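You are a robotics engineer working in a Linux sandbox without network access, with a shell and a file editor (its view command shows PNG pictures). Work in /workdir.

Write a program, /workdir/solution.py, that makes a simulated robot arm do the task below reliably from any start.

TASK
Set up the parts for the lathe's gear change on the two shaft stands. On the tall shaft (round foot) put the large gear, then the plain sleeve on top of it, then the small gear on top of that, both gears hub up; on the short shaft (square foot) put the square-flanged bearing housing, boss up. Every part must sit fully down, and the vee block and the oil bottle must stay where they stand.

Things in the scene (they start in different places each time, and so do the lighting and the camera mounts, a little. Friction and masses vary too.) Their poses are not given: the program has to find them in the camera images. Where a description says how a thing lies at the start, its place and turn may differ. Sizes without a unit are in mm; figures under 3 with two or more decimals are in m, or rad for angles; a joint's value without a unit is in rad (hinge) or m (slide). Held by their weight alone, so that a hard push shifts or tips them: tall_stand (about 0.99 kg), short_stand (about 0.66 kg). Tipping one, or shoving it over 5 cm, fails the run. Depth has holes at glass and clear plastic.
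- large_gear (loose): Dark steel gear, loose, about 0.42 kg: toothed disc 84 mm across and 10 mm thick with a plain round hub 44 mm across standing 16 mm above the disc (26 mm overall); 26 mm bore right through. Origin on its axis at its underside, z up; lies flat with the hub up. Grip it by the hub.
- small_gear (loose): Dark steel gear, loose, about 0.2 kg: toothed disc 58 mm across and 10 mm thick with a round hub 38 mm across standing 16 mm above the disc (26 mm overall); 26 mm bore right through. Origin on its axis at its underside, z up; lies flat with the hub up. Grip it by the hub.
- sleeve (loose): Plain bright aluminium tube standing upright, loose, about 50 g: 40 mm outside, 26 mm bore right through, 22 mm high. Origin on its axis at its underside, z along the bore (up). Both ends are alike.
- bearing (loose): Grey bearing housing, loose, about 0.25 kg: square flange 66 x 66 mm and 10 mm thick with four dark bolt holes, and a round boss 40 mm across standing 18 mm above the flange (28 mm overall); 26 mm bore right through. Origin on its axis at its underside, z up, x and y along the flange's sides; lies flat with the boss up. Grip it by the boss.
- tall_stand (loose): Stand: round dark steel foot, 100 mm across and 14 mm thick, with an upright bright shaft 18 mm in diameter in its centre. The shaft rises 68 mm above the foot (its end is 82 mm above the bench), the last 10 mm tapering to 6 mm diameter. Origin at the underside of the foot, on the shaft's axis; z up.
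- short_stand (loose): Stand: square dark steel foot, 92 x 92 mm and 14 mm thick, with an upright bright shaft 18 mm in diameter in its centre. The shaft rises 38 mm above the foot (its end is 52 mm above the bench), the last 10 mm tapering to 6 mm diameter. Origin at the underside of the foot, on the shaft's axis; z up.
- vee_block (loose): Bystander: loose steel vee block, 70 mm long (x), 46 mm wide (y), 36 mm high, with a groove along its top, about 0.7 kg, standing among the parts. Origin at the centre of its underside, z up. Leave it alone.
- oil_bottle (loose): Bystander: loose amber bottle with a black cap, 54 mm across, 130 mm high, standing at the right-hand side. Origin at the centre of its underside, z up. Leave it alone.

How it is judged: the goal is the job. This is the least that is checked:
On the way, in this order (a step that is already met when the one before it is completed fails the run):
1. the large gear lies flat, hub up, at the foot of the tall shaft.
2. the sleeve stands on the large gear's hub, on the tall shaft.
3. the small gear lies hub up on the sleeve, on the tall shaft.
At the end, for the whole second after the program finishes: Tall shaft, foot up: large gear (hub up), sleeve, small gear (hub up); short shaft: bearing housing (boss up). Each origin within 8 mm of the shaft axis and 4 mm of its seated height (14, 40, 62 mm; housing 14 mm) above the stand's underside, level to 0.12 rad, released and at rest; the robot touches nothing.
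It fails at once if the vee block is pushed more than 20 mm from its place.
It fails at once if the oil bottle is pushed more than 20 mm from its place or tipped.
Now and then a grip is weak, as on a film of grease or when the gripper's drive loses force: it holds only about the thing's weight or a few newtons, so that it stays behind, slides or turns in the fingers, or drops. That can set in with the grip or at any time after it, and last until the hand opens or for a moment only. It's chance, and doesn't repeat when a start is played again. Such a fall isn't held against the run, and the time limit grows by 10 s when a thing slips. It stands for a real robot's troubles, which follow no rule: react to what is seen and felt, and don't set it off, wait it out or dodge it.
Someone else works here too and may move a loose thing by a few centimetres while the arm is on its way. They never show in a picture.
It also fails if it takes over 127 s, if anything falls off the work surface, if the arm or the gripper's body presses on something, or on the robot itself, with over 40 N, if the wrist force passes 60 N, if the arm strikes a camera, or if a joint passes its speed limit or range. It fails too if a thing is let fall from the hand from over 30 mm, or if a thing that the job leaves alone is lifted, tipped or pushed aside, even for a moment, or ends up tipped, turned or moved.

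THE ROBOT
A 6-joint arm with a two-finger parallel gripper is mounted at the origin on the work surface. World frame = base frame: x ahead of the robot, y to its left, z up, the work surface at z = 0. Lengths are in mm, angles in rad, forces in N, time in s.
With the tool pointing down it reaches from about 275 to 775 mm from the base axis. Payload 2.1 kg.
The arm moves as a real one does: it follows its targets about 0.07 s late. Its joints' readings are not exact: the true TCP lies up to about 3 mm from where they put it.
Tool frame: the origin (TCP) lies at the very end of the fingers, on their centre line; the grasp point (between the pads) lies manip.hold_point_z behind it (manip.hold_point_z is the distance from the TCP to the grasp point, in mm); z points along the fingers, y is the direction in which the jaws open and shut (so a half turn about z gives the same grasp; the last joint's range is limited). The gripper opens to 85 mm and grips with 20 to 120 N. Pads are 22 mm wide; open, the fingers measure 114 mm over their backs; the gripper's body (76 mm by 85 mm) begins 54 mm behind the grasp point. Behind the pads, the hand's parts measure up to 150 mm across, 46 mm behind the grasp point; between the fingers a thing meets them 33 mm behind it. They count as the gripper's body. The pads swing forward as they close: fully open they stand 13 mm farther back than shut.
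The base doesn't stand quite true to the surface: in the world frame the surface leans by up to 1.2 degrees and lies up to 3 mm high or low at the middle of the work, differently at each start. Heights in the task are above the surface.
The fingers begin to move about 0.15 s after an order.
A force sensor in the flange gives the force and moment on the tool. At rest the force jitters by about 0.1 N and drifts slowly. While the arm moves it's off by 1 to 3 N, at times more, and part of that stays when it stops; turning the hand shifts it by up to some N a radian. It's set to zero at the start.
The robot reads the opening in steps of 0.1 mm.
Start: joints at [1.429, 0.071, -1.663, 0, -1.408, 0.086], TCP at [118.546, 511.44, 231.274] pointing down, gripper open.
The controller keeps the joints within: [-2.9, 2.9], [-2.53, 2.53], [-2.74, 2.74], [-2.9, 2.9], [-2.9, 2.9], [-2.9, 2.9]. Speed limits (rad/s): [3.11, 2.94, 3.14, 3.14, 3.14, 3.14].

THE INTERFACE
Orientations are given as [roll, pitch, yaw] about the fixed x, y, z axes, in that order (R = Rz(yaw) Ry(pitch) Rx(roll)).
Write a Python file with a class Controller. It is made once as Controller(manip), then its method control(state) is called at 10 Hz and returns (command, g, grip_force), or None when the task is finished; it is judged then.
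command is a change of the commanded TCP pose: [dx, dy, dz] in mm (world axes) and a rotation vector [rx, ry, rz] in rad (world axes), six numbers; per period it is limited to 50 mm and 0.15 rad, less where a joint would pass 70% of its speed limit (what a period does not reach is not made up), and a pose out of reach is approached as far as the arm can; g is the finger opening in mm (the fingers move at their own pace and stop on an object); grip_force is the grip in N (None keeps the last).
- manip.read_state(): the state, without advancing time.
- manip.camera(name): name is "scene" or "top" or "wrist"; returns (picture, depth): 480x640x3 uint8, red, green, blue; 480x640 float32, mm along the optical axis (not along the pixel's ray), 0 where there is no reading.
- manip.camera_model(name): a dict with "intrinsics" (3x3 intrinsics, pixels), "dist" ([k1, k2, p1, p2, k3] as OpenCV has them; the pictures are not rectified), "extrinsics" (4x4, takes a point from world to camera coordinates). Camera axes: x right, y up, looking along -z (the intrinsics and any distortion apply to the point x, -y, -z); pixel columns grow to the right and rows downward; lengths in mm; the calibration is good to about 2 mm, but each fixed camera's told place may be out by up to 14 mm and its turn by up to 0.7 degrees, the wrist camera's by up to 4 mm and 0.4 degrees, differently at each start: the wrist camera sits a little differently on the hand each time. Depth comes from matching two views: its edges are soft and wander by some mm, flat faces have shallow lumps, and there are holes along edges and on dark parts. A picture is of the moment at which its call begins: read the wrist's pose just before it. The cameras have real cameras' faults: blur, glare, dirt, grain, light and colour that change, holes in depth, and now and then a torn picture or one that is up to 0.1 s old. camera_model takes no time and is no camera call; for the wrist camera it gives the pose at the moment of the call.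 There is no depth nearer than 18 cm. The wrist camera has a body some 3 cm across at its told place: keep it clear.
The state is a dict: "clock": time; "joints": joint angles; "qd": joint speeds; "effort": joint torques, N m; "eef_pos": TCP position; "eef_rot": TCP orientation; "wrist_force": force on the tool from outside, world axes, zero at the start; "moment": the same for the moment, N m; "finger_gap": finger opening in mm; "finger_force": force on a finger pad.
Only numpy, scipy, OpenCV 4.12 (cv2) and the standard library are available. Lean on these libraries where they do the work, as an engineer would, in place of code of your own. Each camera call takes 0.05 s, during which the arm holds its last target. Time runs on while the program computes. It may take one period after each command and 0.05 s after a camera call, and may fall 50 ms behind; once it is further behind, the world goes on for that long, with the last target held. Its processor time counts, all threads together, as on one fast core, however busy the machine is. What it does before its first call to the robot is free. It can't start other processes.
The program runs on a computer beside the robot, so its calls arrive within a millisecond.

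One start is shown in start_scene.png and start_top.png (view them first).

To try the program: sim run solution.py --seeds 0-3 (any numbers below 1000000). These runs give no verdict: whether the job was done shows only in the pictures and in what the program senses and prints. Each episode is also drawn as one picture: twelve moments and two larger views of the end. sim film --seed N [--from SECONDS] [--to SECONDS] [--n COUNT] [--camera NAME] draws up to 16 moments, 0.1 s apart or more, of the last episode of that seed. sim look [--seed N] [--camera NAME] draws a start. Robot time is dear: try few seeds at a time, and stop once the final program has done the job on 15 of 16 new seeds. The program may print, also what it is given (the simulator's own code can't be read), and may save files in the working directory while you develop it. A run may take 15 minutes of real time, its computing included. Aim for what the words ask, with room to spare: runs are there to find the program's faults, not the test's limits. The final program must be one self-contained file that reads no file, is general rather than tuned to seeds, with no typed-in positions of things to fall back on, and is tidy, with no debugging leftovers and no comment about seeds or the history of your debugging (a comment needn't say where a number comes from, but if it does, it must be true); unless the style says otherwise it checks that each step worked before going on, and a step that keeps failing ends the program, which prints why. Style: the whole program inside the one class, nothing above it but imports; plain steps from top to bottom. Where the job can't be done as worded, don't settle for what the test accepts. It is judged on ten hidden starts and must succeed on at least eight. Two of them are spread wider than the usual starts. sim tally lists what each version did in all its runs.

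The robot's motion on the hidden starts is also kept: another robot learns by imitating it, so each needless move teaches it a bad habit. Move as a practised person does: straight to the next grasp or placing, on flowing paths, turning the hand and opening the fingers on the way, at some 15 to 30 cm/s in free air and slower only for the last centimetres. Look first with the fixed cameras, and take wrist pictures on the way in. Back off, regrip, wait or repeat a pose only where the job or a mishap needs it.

View /workdir/start_scene.png

View /workdir/start_top.png

```bash
cd /workdir; ls -la; sim --help; sim run --help; nproc; python3 -V
```

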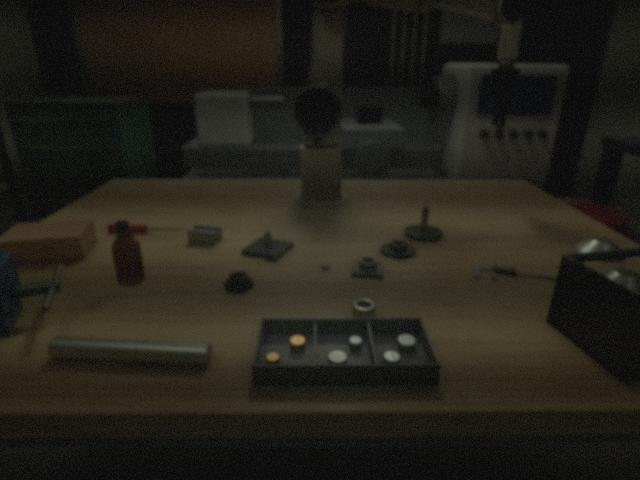

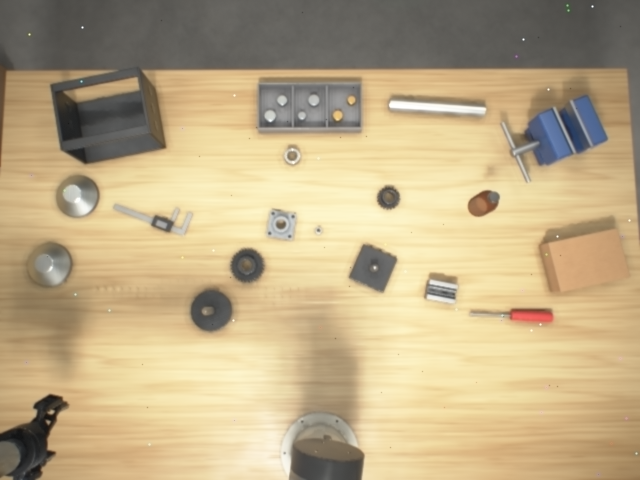

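```text
total 752
drwxr-xr-x  3 agent agent   4096 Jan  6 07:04 .
drwxr-xr-x 23 root  root    4096 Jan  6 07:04 ..
drwxr-xr-x  2 agent agent   4096 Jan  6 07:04 pics
-rw-r--r--  1 agent agent 483501 Jan  1  1970 start_scene.png
-rw-r--r--  1 agent agent 269344 Jan  1  1970 start_top.png
usage: sim [-h] {run,look,film,tally} ...

positional arguments:
  {run,look,film,tally}

options:
  -h, --help            show this help message and exit
usage: sim run [-h] [--seeds SEEDS] [--film] program

positional arguments:
  program

options:
  -h, --help     show this help message and exit
  --seeds SEEDS
  --film
4
Python 3.13.15
```

```bash
cd /workdir; sim look --help; sim film --help; mkdir -p data; cat > grab.py <<'E'
import numpy as np, pickle, time, os
class Controller:
    def __init__(s, m):
        s.m=m
    def control(s, st):
        m=s.m; out={'st':st}
        print(st, m.hold_point_z, [a for a in dir(m) if not a.startswith('__')])
        for c in ['top','scene','wrist']:
            out[c]=[m.camera(c) for _ in range(3)]; out[c+'_m']=m.camera_model(c)
            print(c,out[c+'_m'])
        n=len(os.listdir('data'))
        pickle.dump(out,open(f'data/g{time.time_ns()}.pkl','wb'))
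        return None
E
sim run grab.py --seeds 0-1; ls data pics
```

```text
usage: sim look [-h] [--seed SEED] [--camera CAMERA]

options:
  -h, --help       show this help message and exit
  --seed SEED
  --camera CAMERA
usage: sim film [-h] [--seed SEED] [--from START] [--to STOP] [--n N]
                [--camera CAMERA]

options:
  -h, --help       show this help message and exit
  --seed SEED
  --from START
  --to STOP
  --n N
  --camera CAMERA
seed 0: ran (1.75 s)
  peaks (forces smoothed over 0.04 s; joint_speed as a share of its limit): {'wrist_N': 0.02, 'joint_speed': 0.0}
  printed:
    {'clock': 0.0, 'joints': array([ 1.42948822e+00,  7.09438194e-02, -1.66372410e+00,  7.47023891e-05,
           -1.40770534e+00,  8.64691384e-02]), 'qd': array([ 4.52559067e-04, -2.87262738e-04, -8.64164619e-04, -4.73410925e-04,
           -3.65818159e-04, -3.35979008e-05]), 'effort': array([ 2.49171858e-02, -2.42740367e+01,  2.13290971e+01, -8.17765772e-01,
           -2.53856905e-02,  1.16542061e-02]), 'eef_pos': array([118.50073131, 511.24881773, 230.8788948 ]), 'eef_rot': array([-3.14158664e+00,  7.84063568e-04,  1.34300693e+00]), 'wrist_force': array([0., 0., 0.]), 'moment': array([-2.74281192e-05, -3.85922400e-04,  2.33448473e-04]), 'finger_force': 0.0, 'finger_gap': 85.37100000000001} 18.700000000000003 ['Unreachable', 'camera', 'camera_model', 'hold_point_z', 'read_state']
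    top {'intrinsics': array([[536.07,   0.  , 319.5 ],
           [  0.  , 536.07, 239.5 ],
           [  0.  ,   0.  ,   1.  ]]), 'dist': array([0., 0., 0., 0., 0.]), 'extrinsics': array([[-1.30237164e-02, -9.99863855e-01, -1.01318691e-02,
             5.83595052e+00],
           [ 9.92521545e-01, -1.41566942e-02,  1.21245911e-01,
            -5.03811075e+02],
           [-1.21372838e-01, -8.47702596e-03,  9.92570791e-01,
            -1.24297121e+03],
           [ 0.00000000e+00,  0.00000000e+00,  0.00000000e+00,
             1.00000000e+00]])}
    scene {'intrinsics': array([[429.8,   0. , 320.5],
           [  0. , 429.6, 239.9],
           [  0. ,   0. ,   1. ]]), 'dist': array([-0.028 ,  0.0185,  0.    ,  0.    ,  0.    ]), 'extrinsics': array([[ 2.57324594e-02,  9.99414852e-01,  2.25342866e-02,
            -2.66378295e+01],
           [-4.07559641e-01, -1.00949658e-02,  9.13122791e-01,
             1.60981459e+02],
           [ 9.12815962e-01, -3.26809609e-02,  4.07061390e-01,
            -1.43556114e+03],
           [ 0.00000000e+00,  0.00000000e+00,  0.00000000e+00,
             1.00000000e+00]])}
    wrist {'intrinsics': array([[390.62,   0.  , 311.43],
           [  0.  , 389.57, 239.23],
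           [  0.  ,   0.  ,   1.  ]]), 'dist': array([-0.05347,  0.06018,  0.00025,  0.00041, -0.01989]), 'extrinsics': array([[ 9.74449668e-01, -2.24605216e-01, -5.84156981e-04,
            -2.60027147e+01],
           [ 2.13077720e-01,  9.25253899e-01, -3.13852047e-01,
            -4.57227894e+02],
           [ 7.10333006e-02,  3.05708553e-01,  9.49471722e-01,
            -5.44737282e+02],
           [ 0.00000000e+00,  0.00000000e+00,  0.00000000e+00,
             1.00000000e+00]])}
seed 1: ran (1.75 s)
  peaks (forces smoothed over 0.04 s; joint_speed as a share of its limit): {'wrist_N': 0.02, 'joint_speed': 0.0}
  printed:
    {'clock': 0.0, 'joints': array([ 1.42951060e+00,  7.09508218e-02, -1.66333407e+00,  6.42285609e-05,
           -1.40770620e+00,  8.65071349e-02]), 'qd': array([-4.63038574e-05,  2.79298680e-04, -1.30401817e-03, -5.07946670e-05,
            1.70832096e-03,  5.44620355e-04]), 'effort': array([ -0.38667473, -23.83637849,  24.02591305,  -0.84767326,
             0.04173614,   0.02698807]), 'eef_pos': array([118.51478825, 511.40702277, 231.07017286]), 'eef_rot': array([-3.14156394e+00,  4.02415611e-04,  1.34299303e+00]), 'wrist_force': array([0., 0., 0.]), 'moment': array([0.00447306, 0.00298187, 0.0016855 ]), 'finger_force': 0.0, 'finger_gap': 85.37100000000001} 18.700000000000003 ['Unreachable', 'camera', 'camera_model', 'hold_point_z', 'read_state']
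    top {'intrinsics': array([[536.07,   0.  , 319.5 ],
           [  0.  , 536.07, 239.5 ],
           [  0.  ,   0.  ,   1.  ]]), 'dist': array([0., 0., 0., 0., 0.]), 'extrinsics': array([[-1.98927640e-02, -9.99773319e-01, -7.58876307e-03,
             3.43665881e+01],
           [ 9.93265961e-01, -2.06286401e-02,  1.14005217e-01,
            -4.89702577e+02],
           [-1.14135920e-01, -5.26978118e-03,  9.93451167e-01,
            -1.26171626e+03],
           [ 0.00000000e+00,  0.00000000e+00,  0.00000000e+00,
             1.00000000e+00]])}
    scene {'intrinsics': array([[429.8,   0. , 320.5],
           [  0. , 429.6, 239.9],
           [  0. ,   0. ,   1. ]]), 'dist': array([-0.028 ,  0.0185,  0.    ,  0.    ,  0.    ]), 'extrinsics': array([[ 5.44838887e-02,  9.98462317e-01,  1.02229010e-02,
            -4.71187584e+01],
           [-3.68508480e-01,  1.05912197e-02,  9.29564052e-01,
             1.63695683e+02],
           [ 9.28026404e-01, -5.44134900e-02,  3.68518882e-01,
            -1.42907893e+03],
           [ 0.00000000e+00,  0.00000000e+00,  0.00000000e+00,
             1.00000000e+00]])}
    wrist {'intrinsics': array([[390.62,   0.  , 311.43],
           [  0.  , 389.57, 239.23],
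           [  0.  ,   0.  ,   1.  ]]), 'dist': array([-0.05347,  0.06018,  0.00025,  0.00041, -0.01989]), 'extrinsics': array([[ 9.74451286e-01, -2.24598088e-01, -6.25231404e-04,
            -2.59777001e+01],
           [ 2.13089779e-01,  9.25393348e-01, -3.13432444e-01,
            -4.57496676e+02],
           [ 7.09749127e-02,  3.05291418e-01,  9.49610295e-01,
            -5.44813740e+02],
           [ 0.00000000e+00,  0.00000000e+00,  0.00000000e+00,
             1.00000000e+00]])}
2 run
data:
g1799219072511988912.pkl
g1799219072598320204.pkl

pics:
```

```bash
cd /workdir; sed -i 's/^ *print.*//' grab.py; sim run grab.py --seeds 2-11 | tail -3; cat > view.py <<'E'
import pickle,glob,numpy as np,cv2
fs=sorted(glob.glob('data/g*.pkl'))
D=[pickle.load(open(f,'rb')) for f in fs]
cv2.imwrite('pics/tops.png',np.vstack([np.hstack([D[i*3+j]['top'][0][0][50:400,:,::-1] for j in range(3)]) for i in range(4)]))
def cloud(d,m):
    K=m['intrinsics'];v,u=np.mgrid[:480,:640]
    p=cv2.undistortPoints(np.stack([u,v],-1).reshape(-1,1,2).astype(np.float32),K,m['dist']).reshape(480,640,2)
    P=np.stack([p[...,0]*d,-p[...,1]*d,-d],-1);T=np.linalg.inv(m['extrinsics'])
    return P@T[:3,:3].T+T[:3,3]
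rows=[]
for d in D[:2]:
  r=[]
  for c in ['top','scene','wrist']:
    P=cloud(d[c][0][1],d[c+'_m']);im=cv2.applyColorMap(np.clip((P[...,2]+25)*3,0,255).astype(np.uint8),cv2.COLORMAP_TURBO);im[d[c][0][1]==0]=0
    r.append(np.vstack([d[c][0][0][...,::-1],im]))
  rows.append(np.hstack(r))
cv2.imwrite('pics/d0.png',rows[0]);cv2.imwrite('pics/d1.png',rows[1])
E
python3 view.py
```

View /workdir/pics/tops.png

View /workdir/pics/d0.png

```text
seed 11: ran (1.75 s)
  peaks (forces smoothed over 0.04 s; joint_speed as a share of its limit): {'wrist_N': 0.03, 'joint_speed': 0.0}
10 run
```

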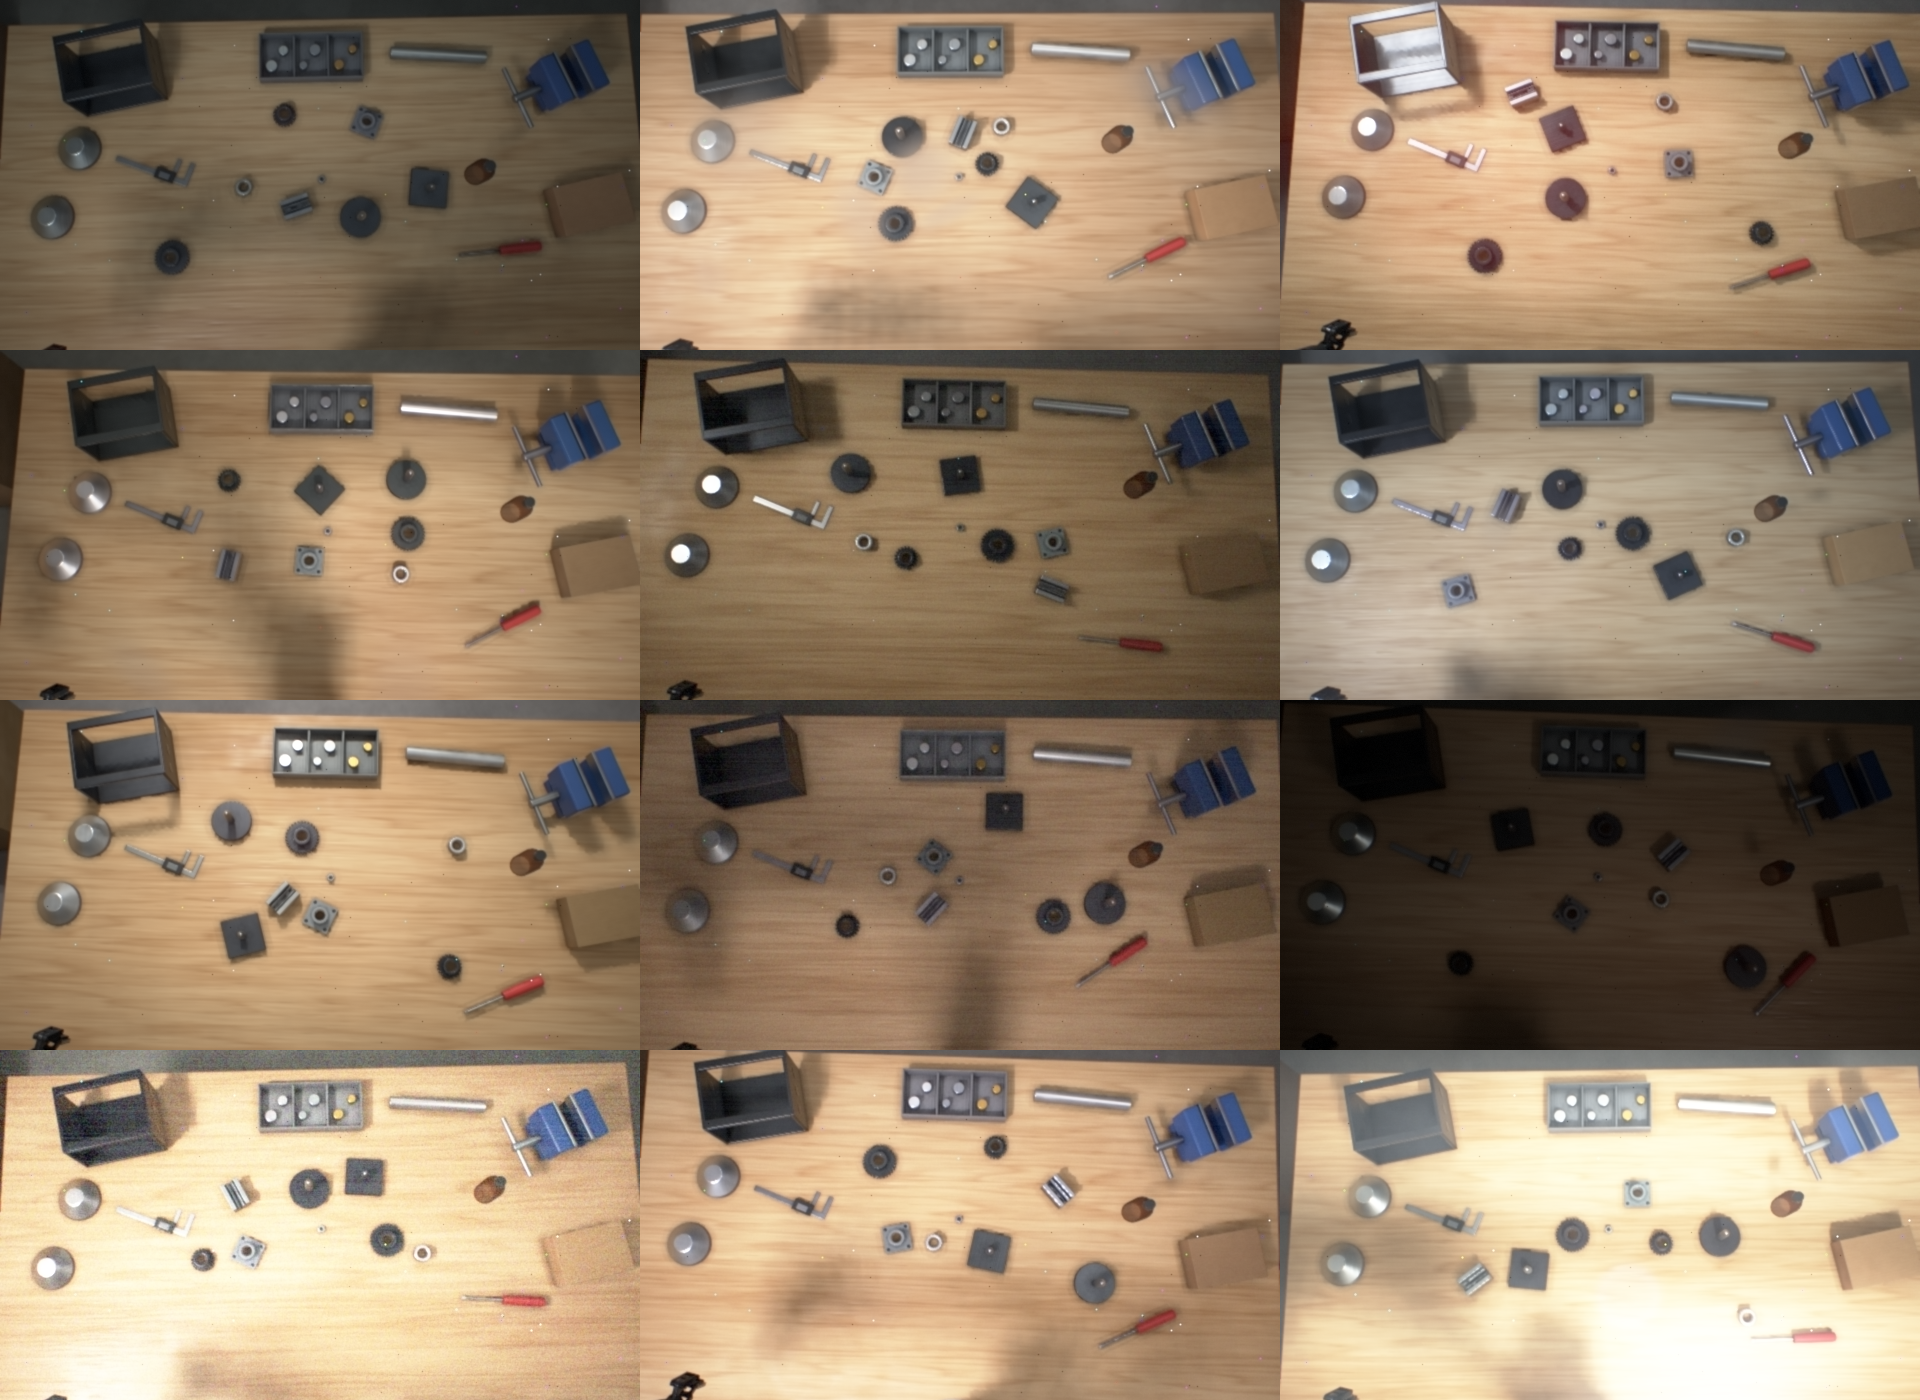

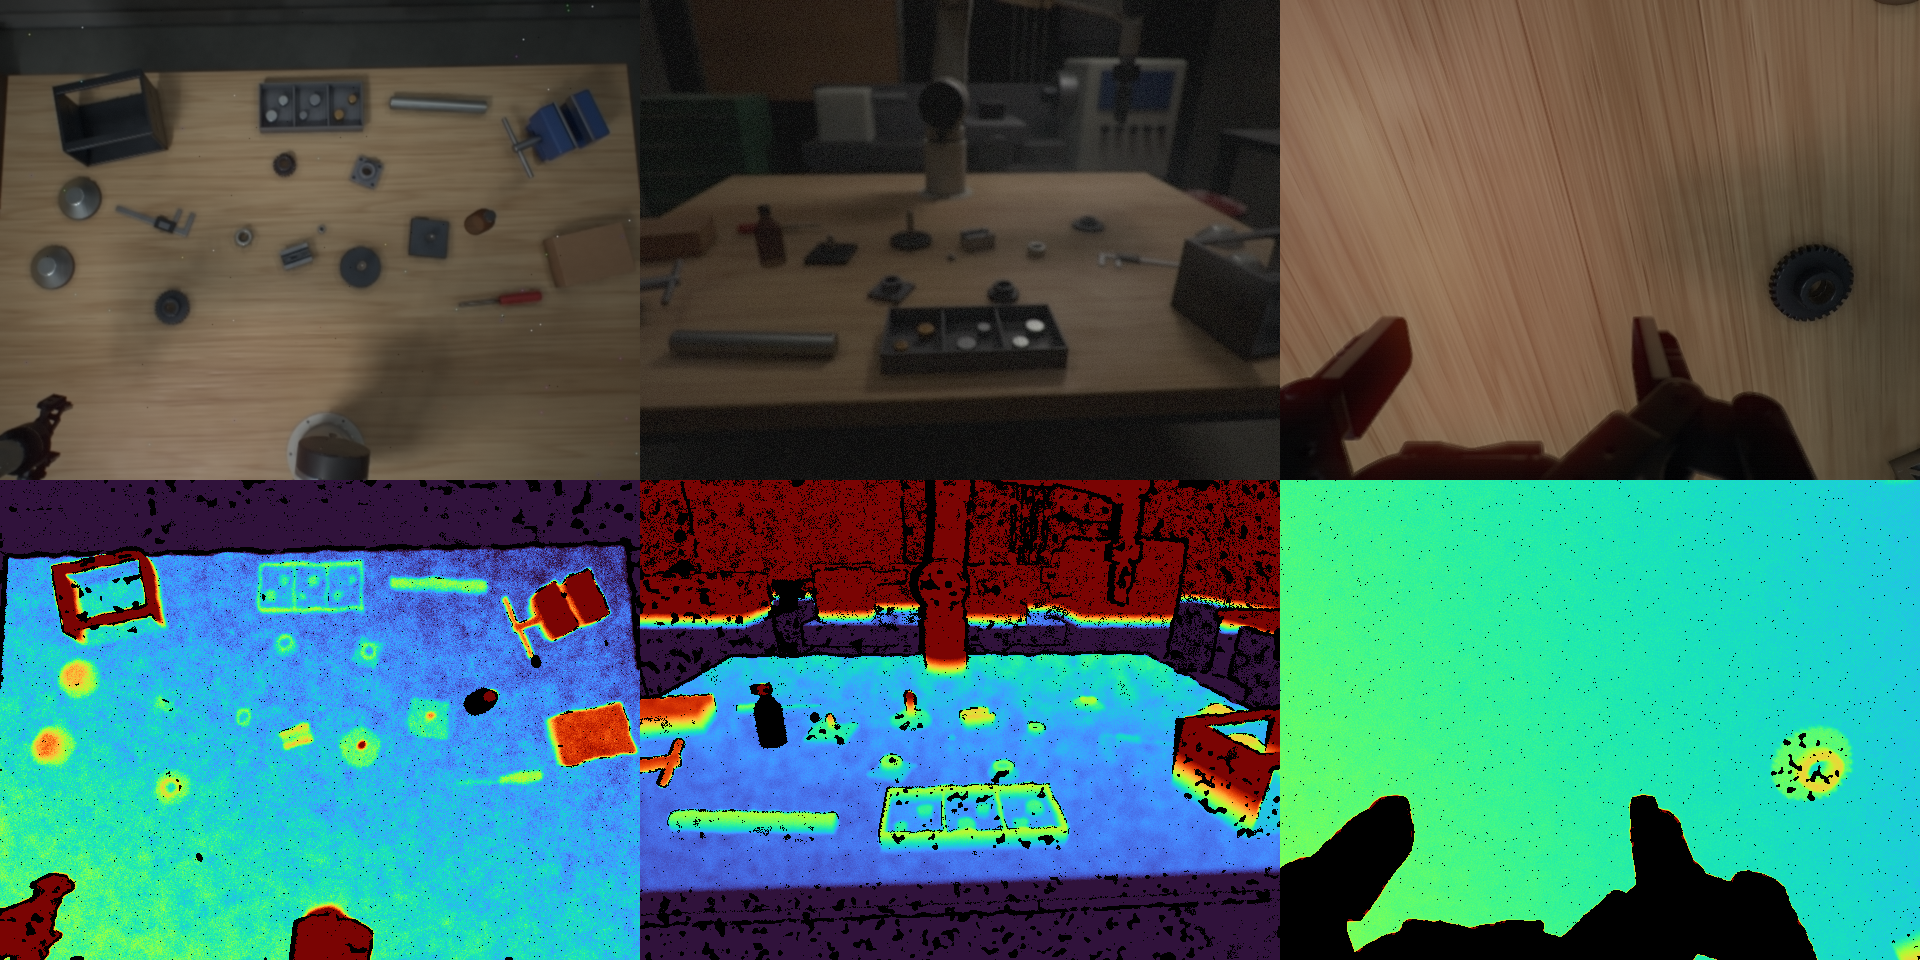

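```bash
cd /workdir; cat > common.py <<'E'
import pickle,glob,numpy as np,cv2
def load(): return [pickle.load(open(f,'rb')) for f in sorted(glob.glob('data/g*.pkl'))]
def cloud(d,m):
    K=m['intrinsics'];v,u=np.mgrid[:480,:640]
    p=cv2.undistortPoints(np.stack([u,v],-1).reshape(-1,1,2).astype(np.float32),K,m['dist']).reshape(480,640,2)
    P=np.stack([p[...,0]*d,-p[...,1]*d,-d],-1);T=np.linalg.inv(m['extrinsics'])
    return P@T[:3,:3].T+T[:3,3]
def plane(P,ok):
    Q=P[ok][::7];A=np.c_[Q[:,:2],np.ones(len(Q))];w=abs(Q[:,2])<40
    for t in (15,8,5,4):
        c=np.linalg.lstsq(A[w],Q[w,2],rcond=None)[0];r=Q[:,2]-A@c;w=abs(r)<t
    return c,r[w].std()
def col(h,ok,lo=-5,hi=60):
    im=cv2.applyColorMap(np.clip((h-lo)*255/(hi-lo),0,255).astype(np.uint8),cv2.COLORMAP_TURBO);im[~ok]=0;return im
E
cat > v2.py <<'E'
from common import *
D=load();ims=[]
for d in D:
    dd=np.array([x[1] for x in d['top']]);n=(dd>0).sum(0);z=dd.sum(0)/np.maximum(n,1)
    P=cloud(z,d['top_m']);c,s=plane(P,z>0);h=P[...,2]-P[...,:2]@c[:2]-c[2]
    out=[c.round(4),c@[500,0,1],s,(dd[0]-dd[1])[(n==3)].std()]
    for cam in ['scene','wrist']:
        Pw=cloud(d[cam][0][1],d[cam+'_m']);cw,sw=plane(Pw,d[cam][0][1]>0);out+=[cw.round(4),round(sw,2)]
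    print(*out)
    ims.append(cv2.resize(col(h,z>0)[120:360,130:530],None,fx=1.6,fy=1.6,interpolation=cv2.INTER_NEAREST))
cv2.imwrite('pics/h.png',np.vstack([np.hstack(ims[i*3:i*3+3]) for i in range(4)]))
from scipy.spatial.transform import Rotation as R
for d in D[:3]:
    T=np.eye(4);T[:3,:3]=R.from_euler('xyz',d['st']['eef_rot']).as_matrix();T[:3,3]=d['st']['eef_pos']
    print((np.linalg.inv(T)@np.linalg.inv(d['wrist_m']['extrinsics'])).round(3))
    print(np.linalg.inv(d['top_m']['extrinsics'])[:3,3],np.linalg.inv(d['scene_m']['extrinsics'])[:3,3])
cv2.imwrite('pics/w.png',np.vstack([np.hstack([D[i*4+j]['wrist'][0][0][...,::-1] for j in range(4)]) for i in range(3)])[::4*1//4,:])
E
python3 v2.py
```

View /workdir/pics/h.png

View /workdir/pics/w.png

```text
[-0.0199  0.0095  4.3492] -5.598513551789629 1.8579016872644494 5.793666 [-0.0145  0.0049 -0.215 ] 1.55 [-2.0300e-02 -2.9000e-03  9.3345e+00] 0.8
[-2.9000e-03  1.3100e-02  9.7801e+00] 8.337713429037885 1.8297069798312746 5.7063637 [-7.90000e-03  1.98000e-02  2.33766e+01] 1.56 [-0.008   0.0108  4.4259] 0.8
[ 0.0174 -0.002   0.9732] 9.66771553599449 1.8431657591690558 5.7199097 [ 1.89000e-02  1.90000e-03 -1.85825e+01] 1.68 [ 1.47000e-02  4.40000e-03 -1.07171e+01] 0.82
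[-1.5900e-02 -2.6000e-03  5.5995e+00] -2.3648095138504495 1.83285074839209 5.9778557 [-1.69000e-02 -2.60000e-03  2.26794e+01] 1.61 [-0.0154 -0.0056  5.2048] 0.8
[0.0081 0.0164 5.6144] 9.64897815571234 1.84621395846129 6.0019813 [ 3.00000e-03  2.49000e-02 -1.03491e+01] 1.6 [ 0.0049  0.013  -1.5458] 0.8
[-1.4000e-03  1.7600e-02 -9.1296e+00] -9.826719148184436 1.854566194050712 5.943944 [-5.5000e-03  1.2400e-02  6.2415e+00] 1.57 [-1.4000e-03  1.7000e-02 -3.8275e+00] 0.8
[ 0.0178  0.0153 -6.1553] 2.7528427012571965 1.8264377713911488 5.80348 [2.4000e-03 1.9800e-02 5.0123e+00] 1.52 [ 0.0076  0.0118 -0.1896] 0.8
[-1.26000e-02 -5.00000e-03  1.21097e+01] 5.791510308728296 1.8323572750853863 5.766252 [-9.0000e-03  4.9000e-03  8.2076e+00] 1.63 [-1.87000e-02  1.30000e-03  1.27794e+01] 0.79
[-6.8000e-03 -2.3000e-03  7.1946e+00] 3.7894222904540946 1.8560072900251687 5.46312 [-7.0000e-04 -9.7000e-03 -9.5445e+00] 1.56 [-5.4000e-03 -4.1000e-03  4.4892e+00] 0.81
[-0.0115 -0.0083  7.5029] 1.7302518515056668 1.848779432974401 5.874267 [-9.7000e-03  1.8000e-03  2.2036e+00] 1.57 [-1.3000e-02 -3.8000e-03  4.7383e+00] 0.81
[-0.0166  0.0168  1.3745] -6.92346685664034 1.8564840264680897 5.736402 [-0.0077  0.0127  3.6363] 1.58 [-0.0188  0.0078  7.12  ] 0.8
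[ 8.0000e-04 -7.7000e-03 -2.6578e+00] -2.25611080003202 1.8777289462081592 6.095259 [ 1.9000e-03 -9.5000e-03 -3.6739e+00] 1.57 [ 0.0115 -0.0093 -6.7078] 0.82
[[ 1.00000e-03  9.50000e-01  3.13000e-01  8.02210e+01]
 [ 1.00000e+00 -1.00000e-03  0.00000e+00  2.54790e+01]
 [ 1.00000e-03  3.13000e-01 -9.50000e-01 -1.42913e+02]
 [ 0.00000e+00  0.00000e+00  0.00000e+00  1.00000e+00]]
[ 343.08140171   17.60793101 1309.54294224] [1389.11343907  -32.44860426  374.95863685]
[[ 1.0000e-03  9.5000e-01  3.1300e-01  8.0210e+01]
 [ 1.0000e+00 -1.0000e-03  0.0000e+00  2.5476e+01]
 [ 1.0000e-03  3.1300e-01 -9.5000e-01 -1.4288e+02]
 [ 0.0000e+00  0.0000e+00  0.0000e+00  1.0000e+00]]
[ 349.25640972  -11.83384252 1294.88107376] [1376.69812257  -18.66817262  437.96593706]
[[ 1.00000e-03  9.50000e-01  3.13000e-01  8.02100e+01]
 [ 1.00000e+00 -1.00000e-03  0.00000e+00  2.54860e+01]
 [ 1.00000e-03  3.13000e-01 -9.50000e-01 -1.42912e+02]
 [ 0.00000e+00  0.00000e+00  0.00000e+00  1.00000e+00]]
[ 325.78981933    5.41584927 1315.1008907 ] [1386.71835333  -17.2533653   430.94369598]
```

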